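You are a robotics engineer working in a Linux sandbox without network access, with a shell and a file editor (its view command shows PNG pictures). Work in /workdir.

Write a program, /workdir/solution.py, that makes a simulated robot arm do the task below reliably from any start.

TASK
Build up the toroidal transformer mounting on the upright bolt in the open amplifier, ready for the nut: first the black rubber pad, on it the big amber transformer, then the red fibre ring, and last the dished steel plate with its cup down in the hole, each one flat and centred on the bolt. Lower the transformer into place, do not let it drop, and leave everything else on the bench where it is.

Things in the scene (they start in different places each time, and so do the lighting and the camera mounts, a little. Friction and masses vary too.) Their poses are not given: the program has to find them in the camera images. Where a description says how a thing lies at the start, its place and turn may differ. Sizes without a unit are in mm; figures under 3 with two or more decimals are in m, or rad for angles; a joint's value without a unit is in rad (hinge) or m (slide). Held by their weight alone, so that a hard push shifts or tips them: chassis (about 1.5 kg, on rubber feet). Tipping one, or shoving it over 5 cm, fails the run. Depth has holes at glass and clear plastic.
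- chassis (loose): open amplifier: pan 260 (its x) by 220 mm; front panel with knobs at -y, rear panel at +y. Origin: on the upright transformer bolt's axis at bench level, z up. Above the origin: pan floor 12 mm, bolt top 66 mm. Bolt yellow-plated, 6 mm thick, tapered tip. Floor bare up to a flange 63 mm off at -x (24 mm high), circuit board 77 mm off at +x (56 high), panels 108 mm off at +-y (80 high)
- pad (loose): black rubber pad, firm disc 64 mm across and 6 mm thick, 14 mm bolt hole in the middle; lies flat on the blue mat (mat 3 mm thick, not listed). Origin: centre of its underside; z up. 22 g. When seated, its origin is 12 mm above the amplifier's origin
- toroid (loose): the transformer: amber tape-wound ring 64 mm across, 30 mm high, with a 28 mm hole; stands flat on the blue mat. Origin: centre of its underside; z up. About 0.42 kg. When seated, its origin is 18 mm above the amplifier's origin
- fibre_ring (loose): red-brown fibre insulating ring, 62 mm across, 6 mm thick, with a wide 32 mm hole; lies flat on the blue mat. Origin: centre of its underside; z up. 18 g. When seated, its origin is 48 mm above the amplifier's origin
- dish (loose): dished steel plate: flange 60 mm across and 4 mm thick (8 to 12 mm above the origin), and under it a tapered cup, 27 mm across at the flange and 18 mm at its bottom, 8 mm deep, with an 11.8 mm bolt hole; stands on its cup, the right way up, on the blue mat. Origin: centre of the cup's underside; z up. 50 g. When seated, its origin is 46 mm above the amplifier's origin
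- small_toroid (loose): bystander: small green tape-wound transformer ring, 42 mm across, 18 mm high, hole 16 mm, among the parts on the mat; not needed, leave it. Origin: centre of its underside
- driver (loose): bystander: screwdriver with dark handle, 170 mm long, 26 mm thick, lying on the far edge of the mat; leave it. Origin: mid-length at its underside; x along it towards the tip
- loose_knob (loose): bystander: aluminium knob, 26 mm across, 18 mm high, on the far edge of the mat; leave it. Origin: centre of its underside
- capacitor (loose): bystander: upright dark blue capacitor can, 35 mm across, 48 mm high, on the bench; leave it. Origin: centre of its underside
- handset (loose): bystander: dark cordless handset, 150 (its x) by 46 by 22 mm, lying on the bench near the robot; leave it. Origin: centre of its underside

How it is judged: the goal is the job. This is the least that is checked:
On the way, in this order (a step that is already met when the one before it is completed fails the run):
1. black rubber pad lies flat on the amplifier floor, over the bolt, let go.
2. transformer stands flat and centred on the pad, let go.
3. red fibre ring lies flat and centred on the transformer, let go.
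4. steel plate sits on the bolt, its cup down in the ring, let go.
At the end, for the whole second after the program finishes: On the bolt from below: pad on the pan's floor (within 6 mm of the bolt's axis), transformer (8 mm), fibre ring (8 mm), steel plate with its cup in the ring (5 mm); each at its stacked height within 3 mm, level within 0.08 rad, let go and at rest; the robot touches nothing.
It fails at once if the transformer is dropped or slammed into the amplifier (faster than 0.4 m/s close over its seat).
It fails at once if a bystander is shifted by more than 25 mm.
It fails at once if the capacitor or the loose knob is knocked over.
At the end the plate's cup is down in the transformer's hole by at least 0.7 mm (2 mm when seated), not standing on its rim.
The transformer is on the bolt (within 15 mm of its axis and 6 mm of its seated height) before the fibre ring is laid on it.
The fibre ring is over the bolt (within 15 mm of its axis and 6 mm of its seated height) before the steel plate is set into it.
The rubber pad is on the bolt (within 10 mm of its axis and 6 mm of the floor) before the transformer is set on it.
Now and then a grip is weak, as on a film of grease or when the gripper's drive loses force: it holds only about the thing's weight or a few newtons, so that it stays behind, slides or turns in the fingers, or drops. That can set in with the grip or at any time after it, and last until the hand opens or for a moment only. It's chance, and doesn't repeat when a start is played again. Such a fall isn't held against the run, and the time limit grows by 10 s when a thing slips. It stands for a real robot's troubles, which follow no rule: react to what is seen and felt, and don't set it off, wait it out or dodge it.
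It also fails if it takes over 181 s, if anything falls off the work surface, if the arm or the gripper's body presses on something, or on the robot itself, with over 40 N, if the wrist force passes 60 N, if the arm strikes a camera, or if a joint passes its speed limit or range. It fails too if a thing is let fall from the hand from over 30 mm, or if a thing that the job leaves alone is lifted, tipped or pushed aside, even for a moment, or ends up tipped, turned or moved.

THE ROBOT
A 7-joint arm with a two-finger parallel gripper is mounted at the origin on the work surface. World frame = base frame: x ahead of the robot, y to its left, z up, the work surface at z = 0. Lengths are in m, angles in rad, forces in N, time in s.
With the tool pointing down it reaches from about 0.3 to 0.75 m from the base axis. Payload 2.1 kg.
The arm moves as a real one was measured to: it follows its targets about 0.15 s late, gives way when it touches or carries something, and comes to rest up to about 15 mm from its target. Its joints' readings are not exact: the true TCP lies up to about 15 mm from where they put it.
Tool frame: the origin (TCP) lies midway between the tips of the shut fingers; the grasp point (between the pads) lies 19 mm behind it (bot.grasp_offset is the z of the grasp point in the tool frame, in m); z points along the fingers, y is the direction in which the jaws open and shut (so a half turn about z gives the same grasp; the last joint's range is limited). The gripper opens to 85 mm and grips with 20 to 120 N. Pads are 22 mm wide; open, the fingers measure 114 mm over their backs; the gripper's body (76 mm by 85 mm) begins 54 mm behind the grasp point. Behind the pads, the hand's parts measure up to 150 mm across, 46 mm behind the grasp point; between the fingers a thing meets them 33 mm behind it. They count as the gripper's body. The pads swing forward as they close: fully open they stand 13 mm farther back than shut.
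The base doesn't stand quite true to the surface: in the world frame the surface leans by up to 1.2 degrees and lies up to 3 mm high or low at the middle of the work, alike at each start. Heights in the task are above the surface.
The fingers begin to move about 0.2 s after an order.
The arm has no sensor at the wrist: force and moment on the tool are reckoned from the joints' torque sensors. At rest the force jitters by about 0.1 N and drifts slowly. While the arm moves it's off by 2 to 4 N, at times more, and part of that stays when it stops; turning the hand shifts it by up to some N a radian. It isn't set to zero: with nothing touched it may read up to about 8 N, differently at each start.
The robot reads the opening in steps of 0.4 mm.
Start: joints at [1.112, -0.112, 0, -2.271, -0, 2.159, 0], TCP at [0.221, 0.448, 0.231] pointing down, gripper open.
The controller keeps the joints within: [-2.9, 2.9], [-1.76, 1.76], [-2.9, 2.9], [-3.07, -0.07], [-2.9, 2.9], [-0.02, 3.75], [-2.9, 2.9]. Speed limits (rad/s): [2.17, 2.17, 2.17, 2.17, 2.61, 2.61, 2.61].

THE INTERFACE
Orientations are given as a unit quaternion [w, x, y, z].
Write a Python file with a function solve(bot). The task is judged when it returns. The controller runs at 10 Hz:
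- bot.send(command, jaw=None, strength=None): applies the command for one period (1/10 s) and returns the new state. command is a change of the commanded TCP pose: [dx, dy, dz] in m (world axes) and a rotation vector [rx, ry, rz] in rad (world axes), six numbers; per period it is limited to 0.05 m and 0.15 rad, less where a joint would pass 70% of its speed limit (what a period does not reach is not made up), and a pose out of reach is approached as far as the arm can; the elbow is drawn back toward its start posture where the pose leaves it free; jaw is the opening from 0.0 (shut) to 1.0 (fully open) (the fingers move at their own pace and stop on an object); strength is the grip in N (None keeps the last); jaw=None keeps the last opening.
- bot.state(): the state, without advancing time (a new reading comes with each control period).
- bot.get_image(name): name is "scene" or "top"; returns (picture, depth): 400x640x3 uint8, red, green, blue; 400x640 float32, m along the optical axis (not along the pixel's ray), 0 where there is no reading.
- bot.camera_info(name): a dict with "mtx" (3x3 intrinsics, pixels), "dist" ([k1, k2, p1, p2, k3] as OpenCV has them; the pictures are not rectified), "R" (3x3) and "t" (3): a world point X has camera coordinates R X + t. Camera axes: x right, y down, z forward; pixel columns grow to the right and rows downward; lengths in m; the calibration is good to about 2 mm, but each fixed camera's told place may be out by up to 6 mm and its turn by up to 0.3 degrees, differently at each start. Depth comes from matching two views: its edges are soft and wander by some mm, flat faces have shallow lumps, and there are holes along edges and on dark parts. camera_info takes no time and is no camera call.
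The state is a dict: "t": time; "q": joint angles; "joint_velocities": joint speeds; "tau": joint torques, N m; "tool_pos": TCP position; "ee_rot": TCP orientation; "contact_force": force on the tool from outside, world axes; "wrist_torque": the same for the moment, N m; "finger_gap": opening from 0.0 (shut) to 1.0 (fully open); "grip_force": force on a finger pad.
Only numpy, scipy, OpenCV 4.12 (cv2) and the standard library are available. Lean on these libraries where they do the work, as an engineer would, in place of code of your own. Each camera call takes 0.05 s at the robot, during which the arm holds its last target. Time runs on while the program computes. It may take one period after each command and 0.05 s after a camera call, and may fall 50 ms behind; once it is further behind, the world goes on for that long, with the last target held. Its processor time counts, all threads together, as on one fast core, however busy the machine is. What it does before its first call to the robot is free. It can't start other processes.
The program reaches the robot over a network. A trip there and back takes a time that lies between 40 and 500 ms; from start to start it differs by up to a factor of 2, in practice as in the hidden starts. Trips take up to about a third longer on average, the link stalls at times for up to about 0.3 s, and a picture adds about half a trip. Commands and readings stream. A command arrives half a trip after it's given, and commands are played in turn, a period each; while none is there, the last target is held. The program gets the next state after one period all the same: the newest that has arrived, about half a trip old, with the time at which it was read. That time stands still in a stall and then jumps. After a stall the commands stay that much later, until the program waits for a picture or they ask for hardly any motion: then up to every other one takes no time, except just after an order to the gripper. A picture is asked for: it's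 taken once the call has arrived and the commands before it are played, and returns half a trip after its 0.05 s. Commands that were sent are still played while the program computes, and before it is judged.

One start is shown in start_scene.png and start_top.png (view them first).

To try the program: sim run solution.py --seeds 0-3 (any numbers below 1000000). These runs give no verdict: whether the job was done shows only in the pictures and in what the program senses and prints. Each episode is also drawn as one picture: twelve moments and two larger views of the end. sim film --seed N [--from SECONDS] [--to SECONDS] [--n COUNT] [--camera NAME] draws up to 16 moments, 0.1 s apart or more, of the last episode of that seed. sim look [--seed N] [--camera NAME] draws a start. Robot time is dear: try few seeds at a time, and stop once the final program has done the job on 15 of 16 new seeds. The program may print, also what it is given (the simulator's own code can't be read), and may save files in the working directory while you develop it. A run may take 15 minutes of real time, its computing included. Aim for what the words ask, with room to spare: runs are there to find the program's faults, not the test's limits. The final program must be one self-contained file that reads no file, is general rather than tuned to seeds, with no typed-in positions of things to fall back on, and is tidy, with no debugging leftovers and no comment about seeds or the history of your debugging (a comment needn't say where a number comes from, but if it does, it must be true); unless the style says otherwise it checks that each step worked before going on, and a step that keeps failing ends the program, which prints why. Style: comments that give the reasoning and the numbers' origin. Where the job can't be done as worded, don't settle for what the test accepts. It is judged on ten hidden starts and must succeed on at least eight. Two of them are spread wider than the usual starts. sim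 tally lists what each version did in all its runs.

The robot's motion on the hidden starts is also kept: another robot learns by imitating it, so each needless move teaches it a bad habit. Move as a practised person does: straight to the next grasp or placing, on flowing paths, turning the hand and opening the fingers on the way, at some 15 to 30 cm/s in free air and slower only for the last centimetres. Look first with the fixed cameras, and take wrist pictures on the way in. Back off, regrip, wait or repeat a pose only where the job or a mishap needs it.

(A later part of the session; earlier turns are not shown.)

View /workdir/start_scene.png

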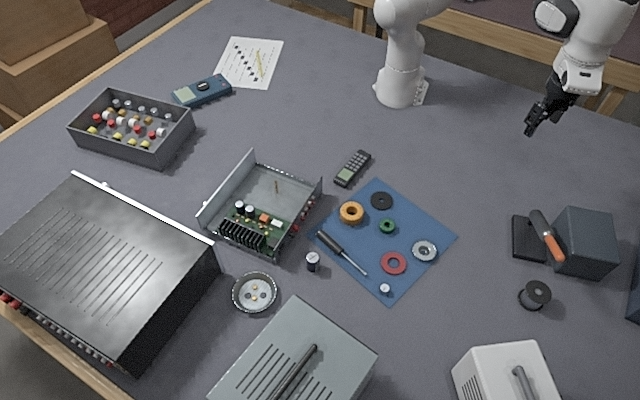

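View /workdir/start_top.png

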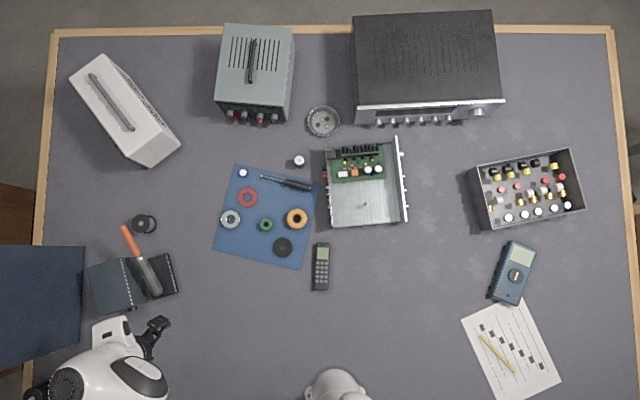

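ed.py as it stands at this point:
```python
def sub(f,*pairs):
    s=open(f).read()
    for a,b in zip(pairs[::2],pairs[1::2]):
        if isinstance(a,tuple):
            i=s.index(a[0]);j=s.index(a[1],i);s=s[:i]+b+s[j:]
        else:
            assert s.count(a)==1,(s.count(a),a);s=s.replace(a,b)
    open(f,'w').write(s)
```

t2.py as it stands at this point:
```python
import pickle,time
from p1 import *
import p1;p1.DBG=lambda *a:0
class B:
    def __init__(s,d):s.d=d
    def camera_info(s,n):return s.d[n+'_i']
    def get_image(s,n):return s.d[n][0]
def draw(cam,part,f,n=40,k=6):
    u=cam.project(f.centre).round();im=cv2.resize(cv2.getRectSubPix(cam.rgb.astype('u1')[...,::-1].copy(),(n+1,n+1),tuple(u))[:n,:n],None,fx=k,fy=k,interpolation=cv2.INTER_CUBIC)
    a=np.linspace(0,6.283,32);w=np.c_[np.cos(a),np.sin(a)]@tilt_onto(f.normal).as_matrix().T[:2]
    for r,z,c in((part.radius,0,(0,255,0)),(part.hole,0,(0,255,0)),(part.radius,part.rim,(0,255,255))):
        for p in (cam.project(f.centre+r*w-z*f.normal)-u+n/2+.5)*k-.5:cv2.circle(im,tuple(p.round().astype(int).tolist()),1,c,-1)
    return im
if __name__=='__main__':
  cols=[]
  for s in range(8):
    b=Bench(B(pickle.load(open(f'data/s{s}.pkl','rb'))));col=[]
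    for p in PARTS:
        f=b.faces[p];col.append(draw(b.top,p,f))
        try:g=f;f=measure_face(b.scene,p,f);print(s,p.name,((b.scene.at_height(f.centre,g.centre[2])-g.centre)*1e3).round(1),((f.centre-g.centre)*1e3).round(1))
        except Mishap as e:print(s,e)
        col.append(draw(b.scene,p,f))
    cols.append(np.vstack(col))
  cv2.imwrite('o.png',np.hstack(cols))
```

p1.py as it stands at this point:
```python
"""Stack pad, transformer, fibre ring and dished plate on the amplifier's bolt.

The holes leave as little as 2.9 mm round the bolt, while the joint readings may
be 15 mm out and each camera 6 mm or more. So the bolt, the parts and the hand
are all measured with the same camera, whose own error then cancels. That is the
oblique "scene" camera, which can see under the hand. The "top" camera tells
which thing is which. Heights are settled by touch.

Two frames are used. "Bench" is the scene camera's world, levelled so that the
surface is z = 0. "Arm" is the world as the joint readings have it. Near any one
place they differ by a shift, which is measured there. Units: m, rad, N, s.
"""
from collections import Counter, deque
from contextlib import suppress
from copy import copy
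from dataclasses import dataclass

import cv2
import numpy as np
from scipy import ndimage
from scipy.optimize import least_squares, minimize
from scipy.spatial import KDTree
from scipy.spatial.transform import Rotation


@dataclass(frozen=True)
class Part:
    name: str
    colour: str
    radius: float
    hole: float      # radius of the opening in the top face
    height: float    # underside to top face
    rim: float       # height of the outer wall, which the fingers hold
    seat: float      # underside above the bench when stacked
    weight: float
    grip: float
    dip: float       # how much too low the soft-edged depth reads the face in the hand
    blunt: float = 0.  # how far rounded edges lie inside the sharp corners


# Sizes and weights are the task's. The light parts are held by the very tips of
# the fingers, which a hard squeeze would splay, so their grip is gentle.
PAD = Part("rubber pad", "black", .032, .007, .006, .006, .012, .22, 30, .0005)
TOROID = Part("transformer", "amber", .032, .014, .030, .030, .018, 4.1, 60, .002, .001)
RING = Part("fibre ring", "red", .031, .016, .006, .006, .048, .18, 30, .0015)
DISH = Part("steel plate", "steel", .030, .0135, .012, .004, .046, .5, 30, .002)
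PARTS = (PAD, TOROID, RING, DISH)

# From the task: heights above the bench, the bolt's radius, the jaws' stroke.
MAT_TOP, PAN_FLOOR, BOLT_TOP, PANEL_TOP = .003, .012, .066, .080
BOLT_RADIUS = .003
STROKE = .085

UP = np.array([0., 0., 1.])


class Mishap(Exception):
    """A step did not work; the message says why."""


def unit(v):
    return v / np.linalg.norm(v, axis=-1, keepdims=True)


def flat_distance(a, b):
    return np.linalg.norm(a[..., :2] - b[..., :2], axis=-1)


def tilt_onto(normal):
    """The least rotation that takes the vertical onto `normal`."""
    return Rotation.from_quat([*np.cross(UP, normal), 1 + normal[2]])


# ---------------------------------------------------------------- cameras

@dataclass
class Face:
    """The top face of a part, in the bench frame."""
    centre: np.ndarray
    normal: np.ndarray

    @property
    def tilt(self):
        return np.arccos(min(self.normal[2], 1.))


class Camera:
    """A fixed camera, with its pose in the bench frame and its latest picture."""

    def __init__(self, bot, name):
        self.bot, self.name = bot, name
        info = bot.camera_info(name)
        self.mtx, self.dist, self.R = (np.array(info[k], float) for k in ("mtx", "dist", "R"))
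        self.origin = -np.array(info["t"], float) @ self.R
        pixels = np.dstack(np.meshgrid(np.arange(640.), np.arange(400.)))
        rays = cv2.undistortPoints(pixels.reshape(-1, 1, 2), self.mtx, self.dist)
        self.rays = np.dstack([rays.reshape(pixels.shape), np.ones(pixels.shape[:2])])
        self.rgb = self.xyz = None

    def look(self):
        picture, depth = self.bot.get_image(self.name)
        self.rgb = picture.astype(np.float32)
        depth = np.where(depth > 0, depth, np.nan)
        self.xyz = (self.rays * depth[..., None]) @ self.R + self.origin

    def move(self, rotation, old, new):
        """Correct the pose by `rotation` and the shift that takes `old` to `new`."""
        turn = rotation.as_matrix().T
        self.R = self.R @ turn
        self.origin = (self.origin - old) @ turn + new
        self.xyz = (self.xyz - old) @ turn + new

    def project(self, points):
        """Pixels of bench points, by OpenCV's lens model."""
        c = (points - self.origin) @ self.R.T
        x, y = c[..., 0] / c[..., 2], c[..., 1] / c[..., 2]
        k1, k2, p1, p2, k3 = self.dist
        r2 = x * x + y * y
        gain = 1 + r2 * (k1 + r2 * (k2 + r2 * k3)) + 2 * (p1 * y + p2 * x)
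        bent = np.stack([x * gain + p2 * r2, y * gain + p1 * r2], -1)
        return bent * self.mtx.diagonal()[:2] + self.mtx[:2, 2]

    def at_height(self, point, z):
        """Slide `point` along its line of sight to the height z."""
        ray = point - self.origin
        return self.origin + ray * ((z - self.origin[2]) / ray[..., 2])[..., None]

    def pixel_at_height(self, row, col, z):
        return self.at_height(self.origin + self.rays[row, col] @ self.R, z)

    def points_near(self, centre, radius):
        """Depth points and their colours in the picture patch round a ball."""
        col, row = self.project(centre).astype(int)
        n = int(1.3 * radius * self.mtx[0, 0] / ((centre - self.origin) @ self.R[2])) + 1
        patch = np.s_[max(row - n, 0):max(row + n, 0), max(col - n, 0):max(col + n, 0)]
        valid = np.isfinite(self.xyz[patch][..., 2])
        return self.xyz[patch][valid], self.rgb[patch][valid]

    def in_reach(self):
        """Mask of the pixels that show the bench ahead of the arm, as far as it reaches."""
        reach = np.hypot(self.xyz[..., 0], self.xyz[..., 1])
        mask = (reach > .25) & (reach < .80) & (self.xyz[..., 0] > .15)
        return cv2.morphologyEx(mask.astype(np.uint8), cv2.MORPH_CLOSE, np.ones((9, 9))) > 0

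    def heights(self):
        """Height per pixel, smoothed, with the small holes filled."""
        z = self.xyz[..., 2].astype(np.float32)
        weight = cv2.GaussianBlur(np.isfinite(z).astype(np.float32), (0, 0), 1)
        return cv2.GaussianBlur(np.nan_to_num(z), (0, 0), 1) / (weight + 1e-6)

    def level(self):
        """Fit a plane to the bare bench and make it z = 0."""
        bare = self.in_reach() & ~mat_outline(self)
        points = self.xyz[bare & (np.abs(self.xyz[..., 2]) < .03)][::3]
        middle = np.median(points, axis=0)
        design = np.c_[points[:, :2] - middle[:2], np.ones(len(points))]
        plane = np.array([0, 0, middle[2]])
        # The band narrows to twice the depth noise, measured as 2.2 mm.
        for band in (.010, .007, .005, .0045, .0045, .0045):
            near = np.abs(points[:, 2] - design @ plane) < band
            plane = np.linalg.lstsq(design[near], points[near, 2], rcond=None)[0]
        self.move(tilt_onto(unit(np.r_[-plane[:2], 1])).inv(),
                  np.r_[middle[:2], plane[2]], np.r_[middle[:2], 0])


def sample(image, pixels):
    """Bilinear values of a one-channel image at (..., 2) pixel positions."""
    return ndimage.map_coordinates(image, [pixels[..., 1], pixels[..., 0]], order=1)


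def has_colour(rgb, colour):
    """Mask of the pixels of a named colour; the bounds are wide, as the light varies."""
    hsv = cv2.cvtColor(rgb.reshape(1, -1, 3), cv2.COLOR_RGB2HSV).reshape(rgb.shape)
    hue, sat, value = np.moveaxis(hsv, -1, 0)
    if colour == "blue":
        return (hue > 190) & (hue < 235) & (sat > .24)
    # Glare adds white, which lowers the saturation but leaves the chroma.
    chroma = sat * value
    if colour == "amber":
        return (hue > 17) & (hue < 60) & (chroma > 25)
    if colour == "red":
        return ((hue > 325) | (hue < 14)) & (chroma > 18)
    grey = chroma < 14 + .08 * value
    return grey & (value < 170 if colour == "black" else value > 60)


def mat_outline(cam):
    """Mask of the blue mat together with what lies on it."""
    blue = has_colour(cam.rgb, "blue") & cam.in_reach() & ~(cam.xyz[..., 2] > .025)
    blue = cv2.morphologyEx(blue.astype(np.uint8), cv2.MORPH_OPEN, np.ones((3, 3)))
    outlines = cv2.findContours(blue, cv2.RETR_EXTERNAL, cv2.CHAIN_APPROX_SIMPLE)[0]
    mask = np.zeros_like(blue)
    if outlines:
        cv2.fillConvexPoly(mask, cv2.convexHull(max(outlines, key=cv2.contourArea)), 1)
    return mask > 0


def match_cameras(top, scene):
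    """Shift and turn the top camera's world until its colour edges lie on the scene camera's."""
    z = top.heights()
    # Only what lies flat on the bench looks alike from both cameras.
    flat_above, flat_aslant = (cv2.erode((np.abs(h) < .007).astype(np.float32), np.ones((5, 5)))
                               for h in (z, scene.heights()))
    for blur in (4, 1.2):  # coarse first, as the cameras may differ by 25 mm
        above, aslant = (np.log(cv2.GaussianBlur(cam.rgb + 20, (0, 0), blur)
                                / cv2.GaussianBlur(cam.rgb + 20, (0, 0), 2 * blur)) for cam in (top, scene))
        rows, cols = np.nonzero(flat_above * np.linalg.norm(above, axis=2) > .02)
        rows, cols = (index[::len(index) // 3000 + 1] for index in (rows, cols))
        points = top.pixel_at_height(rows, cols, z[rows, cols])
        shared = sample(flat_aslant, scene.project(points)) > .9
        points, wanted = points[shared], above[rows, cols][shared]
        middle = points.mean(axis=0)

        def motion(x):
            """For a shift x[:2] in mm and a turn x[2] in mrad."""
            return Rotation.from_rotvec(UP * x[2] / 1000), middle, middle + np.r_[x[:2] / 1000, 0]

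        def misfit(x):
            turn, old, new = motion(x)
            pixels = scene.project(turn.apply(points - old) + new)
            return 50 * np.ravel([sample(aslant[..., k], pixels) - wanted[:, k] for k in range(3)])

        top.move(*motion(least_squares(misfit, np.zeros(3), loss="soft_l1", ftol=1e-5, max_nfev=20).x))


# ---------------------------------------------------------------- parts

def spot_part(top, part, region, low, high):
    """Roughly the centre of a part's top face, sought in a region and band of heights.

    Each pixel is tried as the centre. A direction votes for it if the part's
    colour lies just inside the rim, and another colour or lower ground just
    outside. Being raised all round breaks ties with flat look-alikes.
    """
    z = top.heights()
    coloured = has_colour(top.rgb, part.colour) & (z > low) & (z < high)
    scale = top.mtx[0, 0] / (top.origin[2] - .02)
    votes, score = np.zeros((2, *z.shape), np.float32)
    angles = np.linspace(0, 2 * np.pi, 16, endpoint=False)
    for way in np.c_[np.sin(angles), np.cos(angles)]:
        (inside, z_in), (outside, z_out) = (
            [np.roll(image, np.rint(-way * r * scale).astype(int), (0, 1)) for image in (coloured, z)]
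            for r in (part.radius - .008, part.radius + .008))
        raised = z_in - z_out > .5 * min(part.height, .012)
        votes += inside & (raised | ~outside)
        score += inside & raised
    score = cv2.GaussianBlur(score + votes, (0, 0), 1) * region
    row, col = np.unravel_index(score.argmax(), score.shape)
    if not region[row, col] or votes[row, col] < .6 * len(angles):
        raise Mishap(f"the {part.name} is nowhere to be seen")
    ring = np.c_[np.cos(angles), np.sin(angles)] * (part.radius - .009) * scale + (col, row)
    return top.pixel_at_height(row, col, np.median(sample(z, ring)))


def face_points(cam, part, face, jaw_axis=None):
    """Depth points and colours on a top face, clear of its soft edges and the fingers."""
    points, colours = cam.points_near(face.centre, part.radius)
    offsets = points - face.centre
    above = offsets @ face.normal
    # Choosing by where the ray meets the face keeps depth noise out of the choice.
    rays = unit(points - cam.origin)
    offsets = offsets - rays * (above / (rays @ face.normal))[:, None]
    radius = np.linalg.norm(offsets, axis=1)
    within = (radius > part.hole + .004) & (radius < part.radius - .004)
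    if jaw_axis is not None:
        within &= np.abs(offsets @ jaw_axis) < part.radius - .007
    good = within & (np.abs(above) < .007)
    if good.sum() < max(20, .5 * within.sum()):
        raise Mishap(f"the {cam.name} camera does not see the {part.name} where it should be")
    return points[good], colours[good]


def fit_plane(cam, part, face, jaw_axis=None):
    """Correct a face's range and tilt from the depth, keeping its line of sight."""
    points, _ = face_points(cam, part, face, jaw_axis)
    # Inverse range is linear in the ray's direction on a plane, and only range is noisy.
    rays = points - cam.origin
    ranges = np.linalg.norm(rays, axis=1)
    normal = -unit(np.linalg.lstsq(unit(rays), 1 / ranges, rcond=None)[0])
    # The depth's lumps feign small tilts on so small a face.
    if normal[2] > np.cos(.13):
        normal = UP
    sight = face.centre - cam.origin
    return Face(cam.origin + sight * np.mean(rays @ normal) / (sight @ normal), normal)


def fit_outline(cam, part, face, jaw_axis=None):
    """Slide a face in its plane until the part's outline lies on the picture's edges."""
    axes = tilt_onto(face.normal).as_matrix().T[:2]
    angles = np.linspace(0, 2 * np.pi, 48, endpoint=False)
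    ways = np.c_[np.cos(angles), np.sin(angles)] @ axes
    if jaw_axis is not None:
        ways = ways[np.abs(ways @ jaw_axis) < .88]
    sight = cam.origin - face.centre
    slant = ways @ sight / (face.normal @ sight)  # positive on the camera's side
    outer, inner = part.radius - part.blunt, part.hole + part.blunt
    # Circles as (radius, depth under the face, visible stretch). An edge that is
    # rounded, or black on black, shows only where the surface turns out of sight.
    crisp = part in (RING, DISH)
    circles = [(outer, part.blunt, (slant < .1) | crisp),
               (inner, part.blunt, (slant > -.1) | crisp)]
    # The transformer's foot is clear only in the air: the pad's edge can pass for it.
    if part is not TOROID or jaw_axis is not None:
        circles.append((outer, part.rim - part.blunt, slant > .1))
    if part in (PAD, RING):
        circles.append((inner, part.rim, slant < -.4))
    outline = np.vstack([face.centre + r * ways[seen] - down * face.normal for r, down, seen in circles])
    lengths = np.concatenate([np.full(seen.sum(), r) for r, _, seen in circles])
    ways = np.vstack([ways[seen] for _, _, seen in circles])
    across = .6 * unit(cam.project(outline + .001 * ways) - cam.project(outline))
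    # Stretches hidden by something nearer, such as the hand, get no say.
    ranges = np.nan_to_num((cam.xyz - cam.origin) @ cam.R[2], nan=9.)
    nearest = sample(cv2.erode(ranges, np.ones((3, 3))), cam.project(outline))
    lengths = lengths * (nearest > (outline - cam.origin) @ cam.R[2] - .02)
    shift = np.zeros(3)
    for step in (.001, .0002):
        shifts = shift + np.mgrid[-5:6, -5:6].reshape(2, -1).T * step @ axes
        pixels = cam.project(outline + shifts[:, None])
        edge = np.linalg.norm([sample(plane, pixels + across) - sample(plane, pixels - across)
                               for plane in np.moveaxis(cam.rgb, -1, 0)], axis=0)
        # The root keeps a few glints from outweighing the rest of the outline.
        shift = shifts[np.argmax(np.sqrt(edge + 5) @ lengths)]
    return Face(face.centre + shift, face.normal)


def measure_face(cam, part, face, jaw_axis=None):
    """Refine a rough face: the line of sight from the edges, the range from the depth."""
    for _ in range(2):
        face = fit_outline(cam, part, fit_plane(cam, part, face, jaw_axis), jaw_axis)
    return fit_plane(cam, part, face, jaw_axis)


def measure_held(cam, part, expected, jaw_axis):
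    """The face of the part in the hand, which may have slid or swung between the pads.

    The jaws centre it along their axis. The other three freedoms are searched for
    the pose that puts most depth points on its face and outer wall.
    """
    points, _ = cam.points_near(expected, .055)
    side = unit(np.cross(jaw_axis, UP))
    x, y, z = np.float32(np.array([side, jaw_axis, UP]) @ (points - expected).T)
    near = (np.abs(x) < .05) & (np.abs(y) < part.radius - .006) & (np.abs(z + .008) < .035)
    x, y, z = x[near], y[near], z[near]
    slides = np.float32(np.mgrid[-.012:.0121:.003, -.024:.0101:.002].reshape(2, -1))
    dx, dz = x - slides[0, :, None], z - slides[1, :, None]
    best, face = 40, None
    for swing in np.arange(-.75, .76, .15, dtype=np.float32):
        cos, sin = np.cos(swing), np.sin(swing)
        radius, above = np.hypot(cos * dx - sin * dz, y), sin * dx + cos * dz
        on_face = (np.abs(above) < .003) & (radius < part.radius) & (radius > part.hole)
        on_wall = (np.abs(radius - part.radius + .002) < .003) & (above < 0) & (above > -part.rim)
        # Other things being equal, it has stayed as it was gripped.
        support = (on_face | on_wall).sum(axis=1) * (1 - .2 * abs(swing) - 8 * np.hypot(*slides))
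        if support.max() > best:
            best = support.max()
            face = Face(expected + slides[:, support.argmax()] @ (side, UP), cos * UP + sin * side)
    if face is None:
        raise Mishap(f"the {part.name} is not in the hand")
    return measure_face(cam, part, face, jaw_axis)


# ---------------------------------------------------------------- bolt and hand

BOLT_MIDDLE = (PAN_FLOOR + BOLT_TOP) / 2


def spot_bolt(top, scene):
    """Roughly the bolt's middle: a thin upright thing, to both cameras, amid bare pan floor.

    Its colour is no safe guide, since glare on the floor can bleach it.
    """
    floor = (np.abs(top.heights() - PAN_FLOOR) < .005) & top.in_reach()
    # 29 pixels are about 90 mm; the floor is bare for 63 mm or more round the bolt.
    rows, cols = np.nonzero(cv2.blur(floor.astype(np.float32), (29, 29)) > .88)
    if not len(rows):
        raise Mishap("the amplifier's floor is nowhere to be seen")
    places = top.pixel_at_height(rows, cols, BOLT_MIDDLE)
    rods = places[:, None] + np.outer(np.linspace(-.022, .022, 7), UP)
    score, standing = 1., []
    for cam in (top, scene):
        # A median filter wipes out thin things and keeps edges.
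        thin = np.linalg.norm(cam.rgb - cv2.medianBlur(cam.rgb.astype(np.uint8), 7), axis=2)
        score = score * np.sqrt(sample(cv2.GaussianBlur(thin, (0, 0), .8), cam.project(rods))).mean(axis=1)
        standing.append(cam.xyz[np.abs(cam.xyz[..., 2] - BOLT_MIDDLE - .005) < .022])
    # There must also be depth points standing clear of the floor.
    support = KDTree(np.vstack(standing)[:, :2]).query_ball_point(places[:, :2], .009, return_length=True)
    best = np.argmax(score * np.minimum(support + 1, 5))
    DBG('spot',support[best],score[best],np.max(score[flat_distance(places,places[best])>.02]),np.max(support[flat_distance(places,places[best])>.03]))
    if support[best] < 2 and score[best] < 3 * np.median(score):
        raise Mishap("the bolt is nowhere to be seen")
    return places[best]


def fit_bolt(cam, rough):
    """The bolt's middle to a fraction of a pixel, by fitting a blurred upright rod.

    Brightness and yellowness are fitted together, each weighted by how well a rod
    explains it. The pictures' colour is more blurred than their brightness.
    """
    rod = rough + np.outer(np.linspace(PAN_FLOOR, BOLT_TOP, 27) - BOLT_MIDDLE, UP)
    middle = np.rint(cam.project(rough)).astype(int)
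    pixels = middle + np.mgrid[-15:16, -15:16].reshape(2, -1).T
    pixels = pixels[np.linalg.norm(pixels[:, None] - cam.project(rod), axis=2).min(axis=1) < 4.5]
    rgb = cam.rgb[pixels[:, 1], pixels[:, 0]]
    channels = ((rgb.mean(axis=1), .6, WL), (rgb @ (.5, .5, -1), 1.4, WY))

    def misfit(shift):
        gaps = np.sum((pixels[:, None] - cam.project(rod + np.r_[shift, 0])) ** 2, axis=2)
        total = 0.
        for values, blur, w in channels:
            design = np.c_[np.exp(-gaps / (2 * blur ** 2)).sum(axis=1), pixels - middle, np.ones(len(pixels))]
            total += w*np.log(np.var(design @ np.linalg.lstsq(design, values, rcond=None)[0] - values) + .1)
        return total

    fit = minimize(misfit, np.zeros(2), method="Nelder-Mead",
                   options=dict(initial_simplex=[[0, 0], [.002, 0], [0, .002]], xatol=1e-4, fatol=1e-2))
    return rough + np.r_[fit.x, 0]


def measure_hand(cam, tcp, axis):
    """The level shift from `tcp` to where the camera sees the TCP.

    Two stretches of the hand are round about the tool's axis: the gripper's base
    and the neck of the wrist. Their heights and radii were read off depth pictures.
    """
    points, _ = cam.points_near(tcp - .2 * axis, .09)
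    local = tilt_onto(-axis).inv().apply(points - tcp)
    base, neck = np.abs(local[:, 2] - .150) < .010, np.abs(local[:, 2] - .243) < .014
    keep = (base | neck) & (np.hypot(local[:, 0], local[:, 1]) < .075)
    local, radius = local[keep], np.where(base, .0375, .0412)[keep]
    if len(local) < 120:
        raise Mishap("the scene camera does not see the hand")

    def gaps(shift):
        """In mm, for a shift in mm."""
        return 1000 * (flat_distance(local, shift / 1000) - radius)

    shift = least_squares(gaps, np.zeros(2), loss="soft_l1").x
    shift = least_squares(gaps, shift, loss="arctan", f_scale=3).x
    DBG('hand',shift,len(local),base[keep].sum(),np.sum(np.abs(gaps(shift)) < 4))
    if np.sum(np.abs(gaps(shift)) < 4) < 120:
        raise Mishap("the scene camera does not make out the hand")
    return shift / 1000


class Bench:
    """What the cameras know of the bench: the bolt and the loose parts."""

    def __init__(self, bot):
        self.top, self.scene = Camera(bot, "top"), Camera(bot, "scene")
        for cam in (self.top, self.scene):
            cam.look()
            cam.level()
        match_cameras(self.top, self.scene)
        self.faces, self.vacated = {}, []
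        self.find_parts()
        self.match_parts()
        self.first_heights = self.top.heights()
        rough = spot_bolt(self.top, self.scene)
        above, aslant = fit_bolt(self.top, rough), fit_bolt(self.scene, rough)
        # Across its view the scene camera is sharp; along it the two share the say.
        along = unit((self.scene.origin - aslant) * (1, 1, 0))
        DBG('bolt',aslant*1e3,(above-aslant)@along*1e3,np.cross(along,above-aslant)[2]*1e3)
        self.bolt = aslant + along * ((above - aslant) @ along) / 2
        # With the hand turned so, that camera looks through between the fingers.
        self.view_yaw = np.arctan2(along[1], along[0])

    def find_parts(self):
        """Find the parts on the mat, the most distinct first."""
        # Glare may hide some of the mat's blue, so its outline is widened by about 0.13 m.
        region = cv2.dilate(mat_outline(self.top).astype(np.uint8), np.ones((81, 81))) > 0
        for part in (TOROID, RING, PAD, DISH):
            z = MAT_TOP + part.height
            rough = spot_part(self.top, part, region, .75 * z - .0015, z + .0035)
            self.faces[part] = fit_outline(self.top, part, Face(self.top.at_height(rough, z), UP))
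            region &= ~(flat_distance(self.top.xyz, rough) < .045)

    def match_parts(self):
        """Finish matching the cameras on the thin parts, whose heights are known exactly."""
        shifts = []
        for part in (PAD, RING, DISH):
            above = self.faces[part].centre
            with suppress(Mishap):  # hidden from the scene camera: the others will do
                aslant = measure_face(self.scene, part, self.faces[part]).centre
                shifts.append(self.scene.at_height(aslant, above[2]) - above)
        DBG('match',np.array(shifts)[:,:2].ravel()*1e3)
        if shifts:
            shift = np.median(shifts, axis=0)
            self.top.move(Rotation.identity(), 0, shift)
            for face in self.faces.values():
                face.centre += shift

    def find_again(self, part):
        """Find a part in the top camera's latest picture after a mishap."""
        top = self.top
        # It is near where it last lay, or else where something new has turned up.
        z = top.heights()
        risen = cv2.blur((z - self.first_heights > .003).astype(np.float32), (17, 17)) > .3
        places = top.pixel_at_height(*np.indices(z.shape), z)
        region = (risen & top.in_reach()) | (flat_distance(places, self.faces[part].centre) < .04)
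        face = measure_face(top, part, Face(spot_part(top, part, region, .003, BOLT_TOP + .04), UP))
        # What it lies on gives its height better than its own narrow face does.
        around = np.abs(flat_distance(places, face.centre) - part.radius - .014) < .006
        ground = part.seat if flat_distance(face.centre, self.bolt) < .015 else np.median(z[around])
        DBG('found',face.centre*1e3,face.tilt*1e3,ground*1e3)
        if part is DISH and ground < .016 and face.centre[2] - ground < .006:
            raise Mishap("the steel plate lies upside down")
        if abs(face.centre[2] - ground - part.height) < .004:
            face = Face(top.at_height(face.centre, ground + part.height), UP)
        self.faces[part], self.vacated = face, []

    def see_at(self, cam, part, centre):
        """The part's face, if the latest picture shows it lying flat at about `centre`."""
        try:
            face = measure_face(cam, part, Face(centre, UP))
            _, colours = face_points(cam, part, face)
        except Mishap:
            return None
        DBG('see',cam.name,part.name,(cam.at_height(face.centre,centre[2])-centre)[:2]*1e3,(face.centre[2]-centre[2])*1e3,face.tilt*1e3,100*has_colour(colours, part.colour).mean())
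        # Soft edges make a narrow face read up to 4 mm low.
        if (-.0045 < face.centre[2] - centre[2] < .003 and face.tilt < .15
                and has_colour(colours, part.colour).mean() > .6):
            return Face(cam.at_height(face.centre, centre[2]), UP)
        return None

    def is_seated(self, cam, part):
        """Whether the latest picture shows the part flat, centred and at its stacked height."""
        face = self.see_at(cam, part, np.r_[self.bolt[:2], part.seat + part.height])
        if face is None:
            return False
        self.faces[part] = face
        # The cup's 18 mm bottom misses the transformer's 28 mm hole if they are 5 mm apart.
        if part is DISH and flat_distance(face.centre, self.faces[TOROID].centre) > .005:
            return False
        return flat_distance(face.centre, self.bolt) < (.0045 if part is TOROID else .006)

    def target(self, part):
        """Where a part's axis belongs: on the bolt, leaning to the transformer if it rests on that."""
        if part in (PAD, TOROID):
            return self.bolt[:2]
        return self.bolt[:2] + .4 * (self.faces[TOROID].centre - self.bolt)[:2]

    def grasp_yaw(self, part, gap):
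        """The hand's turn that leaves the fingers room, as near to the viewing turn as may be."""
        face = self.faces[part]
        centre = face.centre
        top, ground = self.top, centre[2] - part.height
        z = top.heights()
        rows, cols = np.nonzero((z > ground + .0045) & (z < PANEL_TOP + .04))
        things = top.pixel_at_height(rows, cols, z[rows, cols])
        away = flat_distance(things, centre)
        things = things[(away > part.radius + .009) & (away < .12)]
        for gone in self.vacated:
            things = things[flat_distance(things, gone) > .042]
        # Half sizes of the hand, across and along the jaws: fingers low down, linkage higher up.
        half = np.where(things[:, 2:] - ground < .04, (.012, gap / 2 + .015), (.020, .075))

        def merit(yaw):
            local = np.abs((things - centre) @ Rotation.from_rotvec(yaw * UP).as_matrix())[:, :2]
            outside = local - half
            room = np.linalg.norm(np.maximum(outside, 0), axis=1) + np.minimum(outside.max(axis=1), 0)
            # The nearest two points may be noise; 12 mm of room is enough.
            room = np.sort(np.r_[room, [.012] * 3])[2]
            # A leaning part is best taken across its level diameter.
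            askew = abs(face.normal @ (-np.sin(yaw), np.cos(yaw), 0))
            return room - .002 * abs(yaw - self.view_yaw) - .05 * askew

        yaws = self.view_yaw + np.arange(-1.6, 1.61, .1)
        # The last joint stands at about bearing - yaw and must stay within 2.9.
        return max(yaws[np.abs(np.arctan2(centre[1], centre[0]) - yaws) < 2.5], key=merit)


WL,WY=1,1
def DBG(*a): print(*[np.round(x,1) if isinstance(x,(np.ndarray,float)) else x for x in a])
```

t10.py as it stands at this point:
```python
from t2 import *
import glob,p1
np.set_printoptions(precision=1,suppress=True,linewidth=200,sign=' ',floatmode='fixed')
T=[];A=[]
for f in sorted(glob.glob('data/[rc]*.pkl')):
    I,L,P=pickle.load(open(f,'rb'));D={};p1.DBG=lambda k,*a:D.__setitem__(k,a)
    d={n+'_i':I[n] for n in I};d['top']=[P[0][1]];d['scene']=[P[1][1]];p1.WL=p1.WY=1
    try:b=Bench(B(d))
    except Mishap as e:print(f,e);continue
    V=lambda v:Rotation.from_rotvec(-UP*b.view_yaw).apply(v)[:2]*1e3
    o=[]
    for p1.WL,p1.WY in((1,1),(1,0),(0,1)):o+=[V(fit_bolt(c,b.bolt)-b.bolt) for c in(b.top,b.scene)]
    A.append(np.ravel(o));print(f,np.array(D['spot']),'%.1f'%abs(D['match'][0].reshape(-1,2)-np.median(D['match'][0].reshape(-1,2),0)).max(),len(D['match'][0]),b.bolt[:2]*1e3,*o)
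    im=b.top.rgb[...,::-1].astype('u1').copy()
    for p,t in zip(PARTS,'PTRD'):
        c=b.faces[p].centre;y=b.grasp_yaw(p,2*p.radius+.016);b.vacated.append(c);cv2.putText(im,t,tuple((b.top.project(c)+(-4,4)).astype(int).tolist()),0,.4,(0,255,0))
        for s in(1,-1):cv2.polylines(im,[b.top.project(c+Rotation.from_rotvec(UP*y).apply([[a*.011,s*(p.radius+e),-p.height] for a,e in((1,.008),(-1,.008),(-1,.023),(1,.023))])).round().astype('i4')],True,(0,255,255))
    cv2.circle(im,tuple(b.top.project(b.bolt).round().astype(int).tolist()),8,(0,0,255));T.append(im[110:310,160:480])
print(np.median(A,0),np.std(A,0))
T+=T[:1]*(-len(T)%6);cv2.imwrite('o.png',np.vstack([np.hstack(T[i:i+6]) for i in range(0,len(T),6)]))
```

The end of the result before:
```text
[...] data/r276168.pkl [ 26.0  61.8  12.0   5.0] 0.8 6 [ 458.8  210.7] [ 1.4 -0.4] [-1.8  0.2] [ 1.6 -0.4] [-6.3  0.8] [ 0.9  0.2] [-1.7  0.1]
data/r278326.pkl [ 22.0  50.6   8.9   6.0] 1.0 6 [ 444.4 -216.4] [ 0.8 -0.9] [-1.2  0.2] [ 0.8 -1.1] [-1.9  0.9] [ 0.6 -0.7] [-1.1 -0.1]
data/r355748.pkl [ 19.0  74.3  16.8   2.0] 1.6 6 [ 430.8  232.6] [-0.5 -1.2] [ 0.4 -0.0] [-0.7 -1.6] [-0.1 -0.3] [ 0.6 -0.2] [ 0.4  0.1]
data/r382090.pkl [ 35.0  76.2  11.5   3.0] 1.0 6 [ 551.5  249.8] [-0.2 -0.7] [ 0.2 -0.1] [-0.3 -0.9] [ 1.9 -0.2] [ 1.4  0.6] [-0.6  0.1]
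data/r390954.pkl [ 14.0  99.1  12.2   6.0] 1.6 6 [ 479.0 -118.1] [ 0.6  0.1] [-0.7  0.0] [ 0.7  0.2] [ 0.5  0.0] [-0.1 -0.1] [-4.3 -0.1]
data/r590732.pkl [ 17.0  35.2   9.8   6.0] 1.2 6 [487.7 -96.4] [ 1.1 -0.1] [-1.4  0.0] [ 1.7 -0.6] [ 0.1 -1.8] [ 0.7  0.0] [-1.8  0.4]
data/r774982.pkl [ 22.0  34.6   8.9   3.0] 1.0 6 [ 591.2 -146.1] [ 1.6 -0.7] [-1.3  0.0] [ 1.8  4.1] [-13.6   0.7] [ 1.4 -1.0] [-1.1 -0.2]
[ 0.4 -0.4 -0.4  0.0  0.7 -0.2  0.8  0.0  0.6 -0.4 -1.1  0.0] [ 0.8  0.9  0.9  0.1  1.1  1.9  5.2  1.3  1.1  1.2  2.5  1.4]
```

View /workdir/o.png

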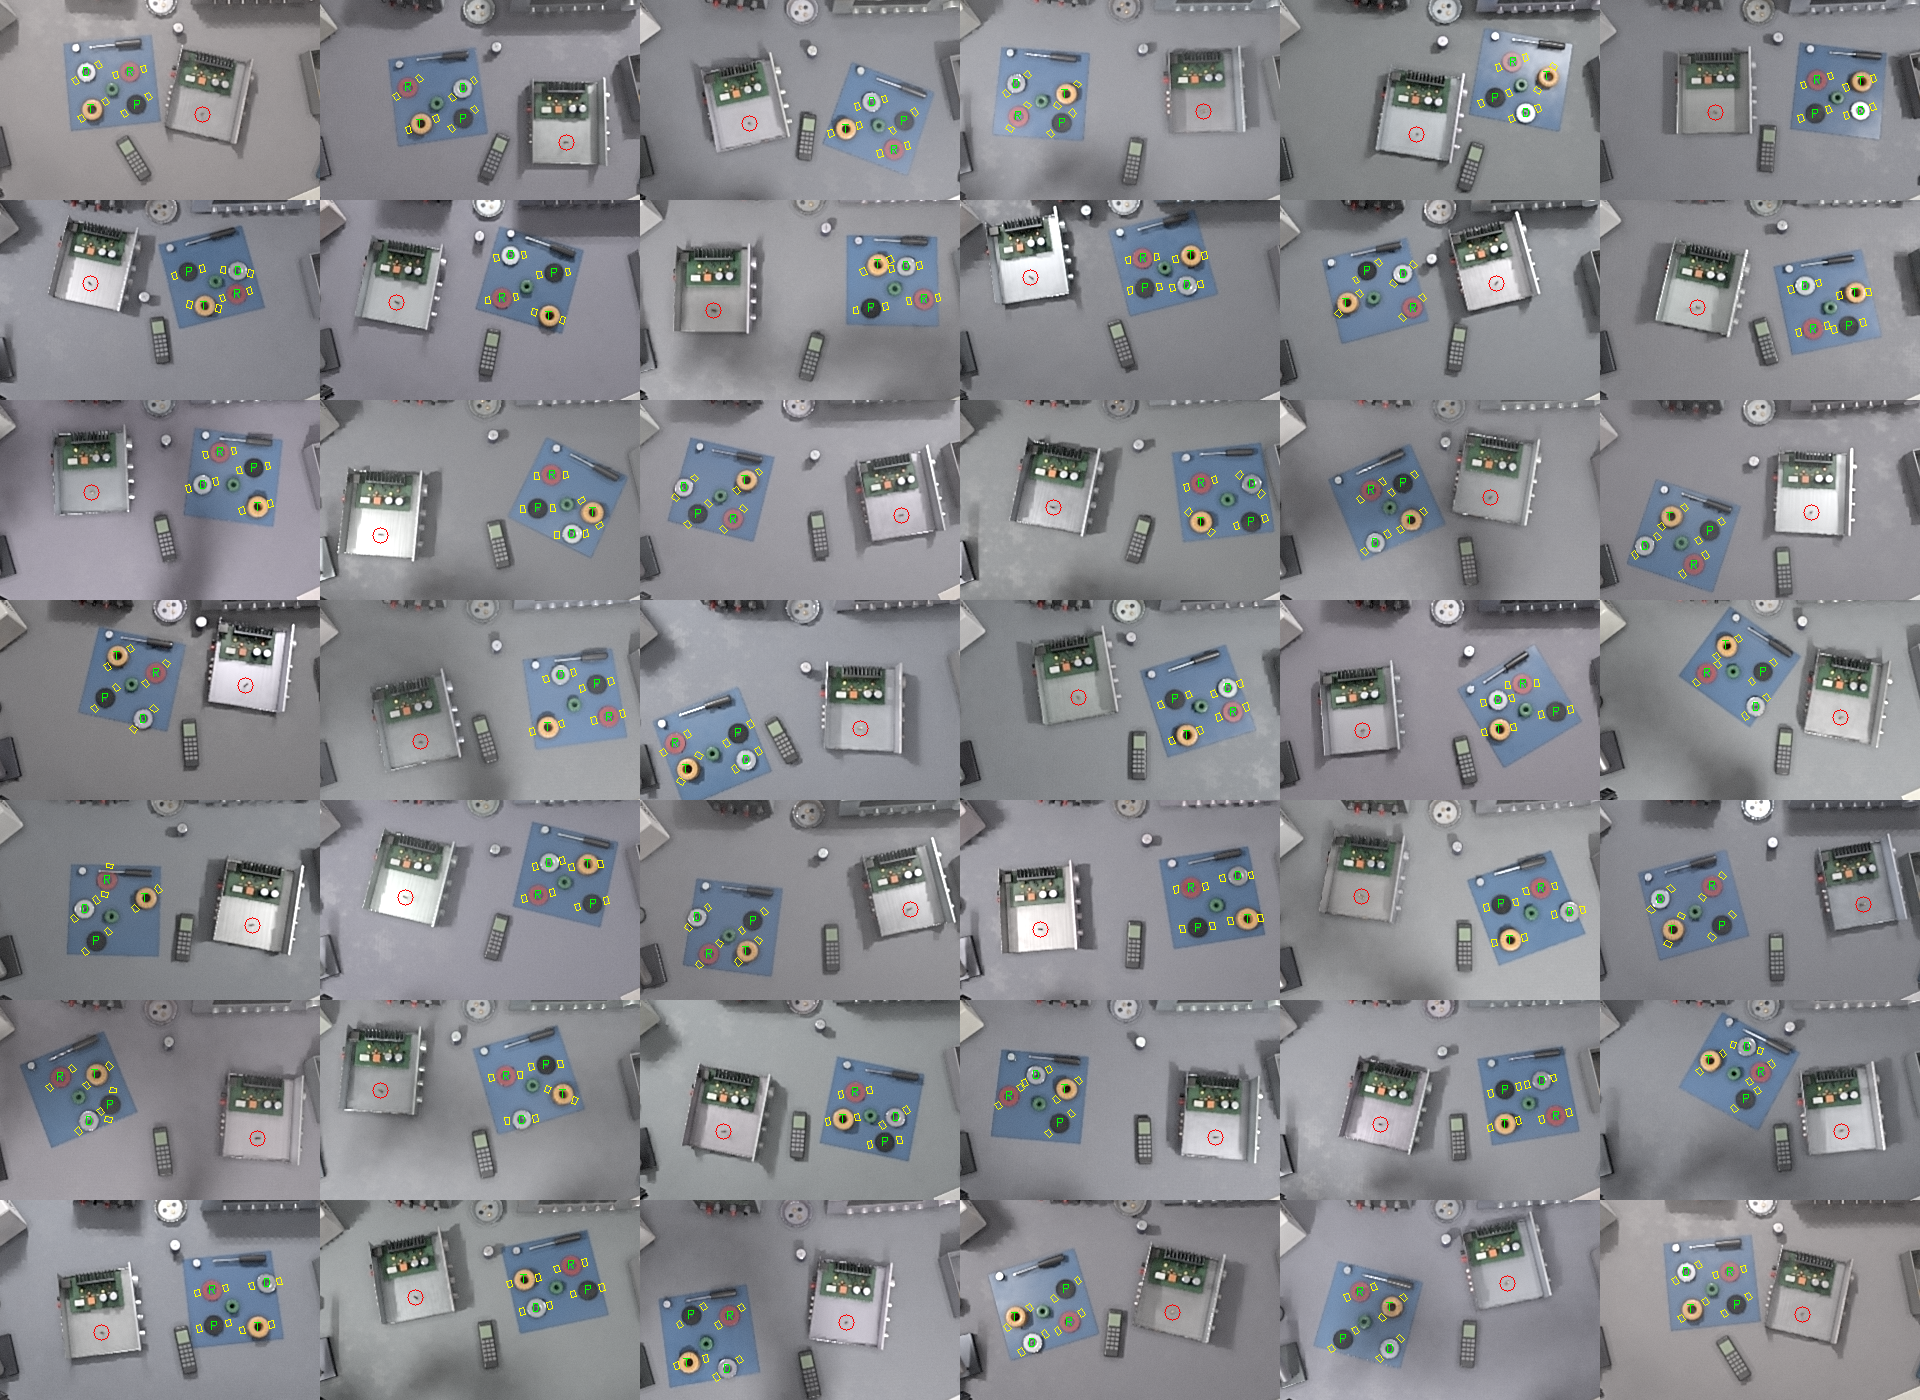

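```bash
cd /workdir; cat > e10.py <<'E'
from ed import sub
sub('p1.py',
'        things = things[(away > part.radius + .009) & (away < .12)]','        # The part\'s own edge is smeared outward, the more the higher it is.\n        things = things[(away > part.radius + .002 + .22 * part.height) & (away < .12)]',
'        return max(yaws[','        DBG2(things,merit)\n        return max(yaws[',
'WL,WY=1,1','WL,WY=1,1\ndef DBG2(*a):pass',
'''the two share the say.
''','''the top camera has more say.
''',
'        self.bolt = aslant + along * ((above - aslant) @ along) / 2','        self.bolt = aslant + .6 * along * ((above - aslant) @ along)',
'        # Across its view','        if flat_distance(above, aslant) > .012:\n            raise Mishap("the two cameras do not agree on where the bolt is")\n        # Across its view',
'support[best] < 2 and score[best] < 3 * np.median(score)','support[best] < 3','np.minimum(support + 1, 5)','np.minimum(support + 1, 8)')
E
python3 e10.py; cat > t11.py <<'E'
from t2 import *
import glob,p1
T=[]
for f in sorted(glob.glob('data/[rc]*.pkl')):
    I,L,P=pickle.load(open(f,'rb'));D=[];p1.DBG2=lambda *a:D.append(a)
    d={n+'_i':I[n] for n in I};d['top']=[P[0][1]];d['scene']=[P[1][1]];b=Bench(B(d))
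    for p in PARTS:
        c=b.faces[p].centre;y=b.grasp_yaw(p,2*p.radius+.016);b.vacated.append(c);th,m=D[-1]
        im=draw(b.top,p,b.faces[p],54,6);u=b.top.project(c).round();px=lambda X:((b.top.project(X)-u+27.5)*6).astype('i4')
        for q in px(th):cv2.circle(im,tuple(q.tolist()),1,(0,0,255),-1)
        for s in(1,-1):cv2.polylines(im,[px(c+Rotation.from_rotvec(UP*y).apply([[a*.011,s*(p.radius+e),-p.height] for a,e in((1,.008),(-1,.008),(-1,.023),(1,.023))]))],True,(0,255,255))
        cv2.putText(im,'%s %.1f'%(f[5:],m(y)*1e3),(0,15),0,.5,(255,)*3);T.append((m(y)-('551754' in f and p is RING),im))
T=[t[1] for t in sorted(T,key=lambda t:t[0])[:18]];cv2.imwrite('o.png',np.vstack([np.hstack(T[i:i+6]) for i in range(0,len(T),6)]))
E
python3 t11.py; grep -E '551754|519728|444376|461102|262734|367685' caps.txt
```

View /workdir/o.png

```text
14: data/c519728.pkl
25: data/c461102.pkl
30: data/c551754.pkl
33: data/c367685.pkl
39: data/c262734.pkl
40: data/c444376.pkl
```

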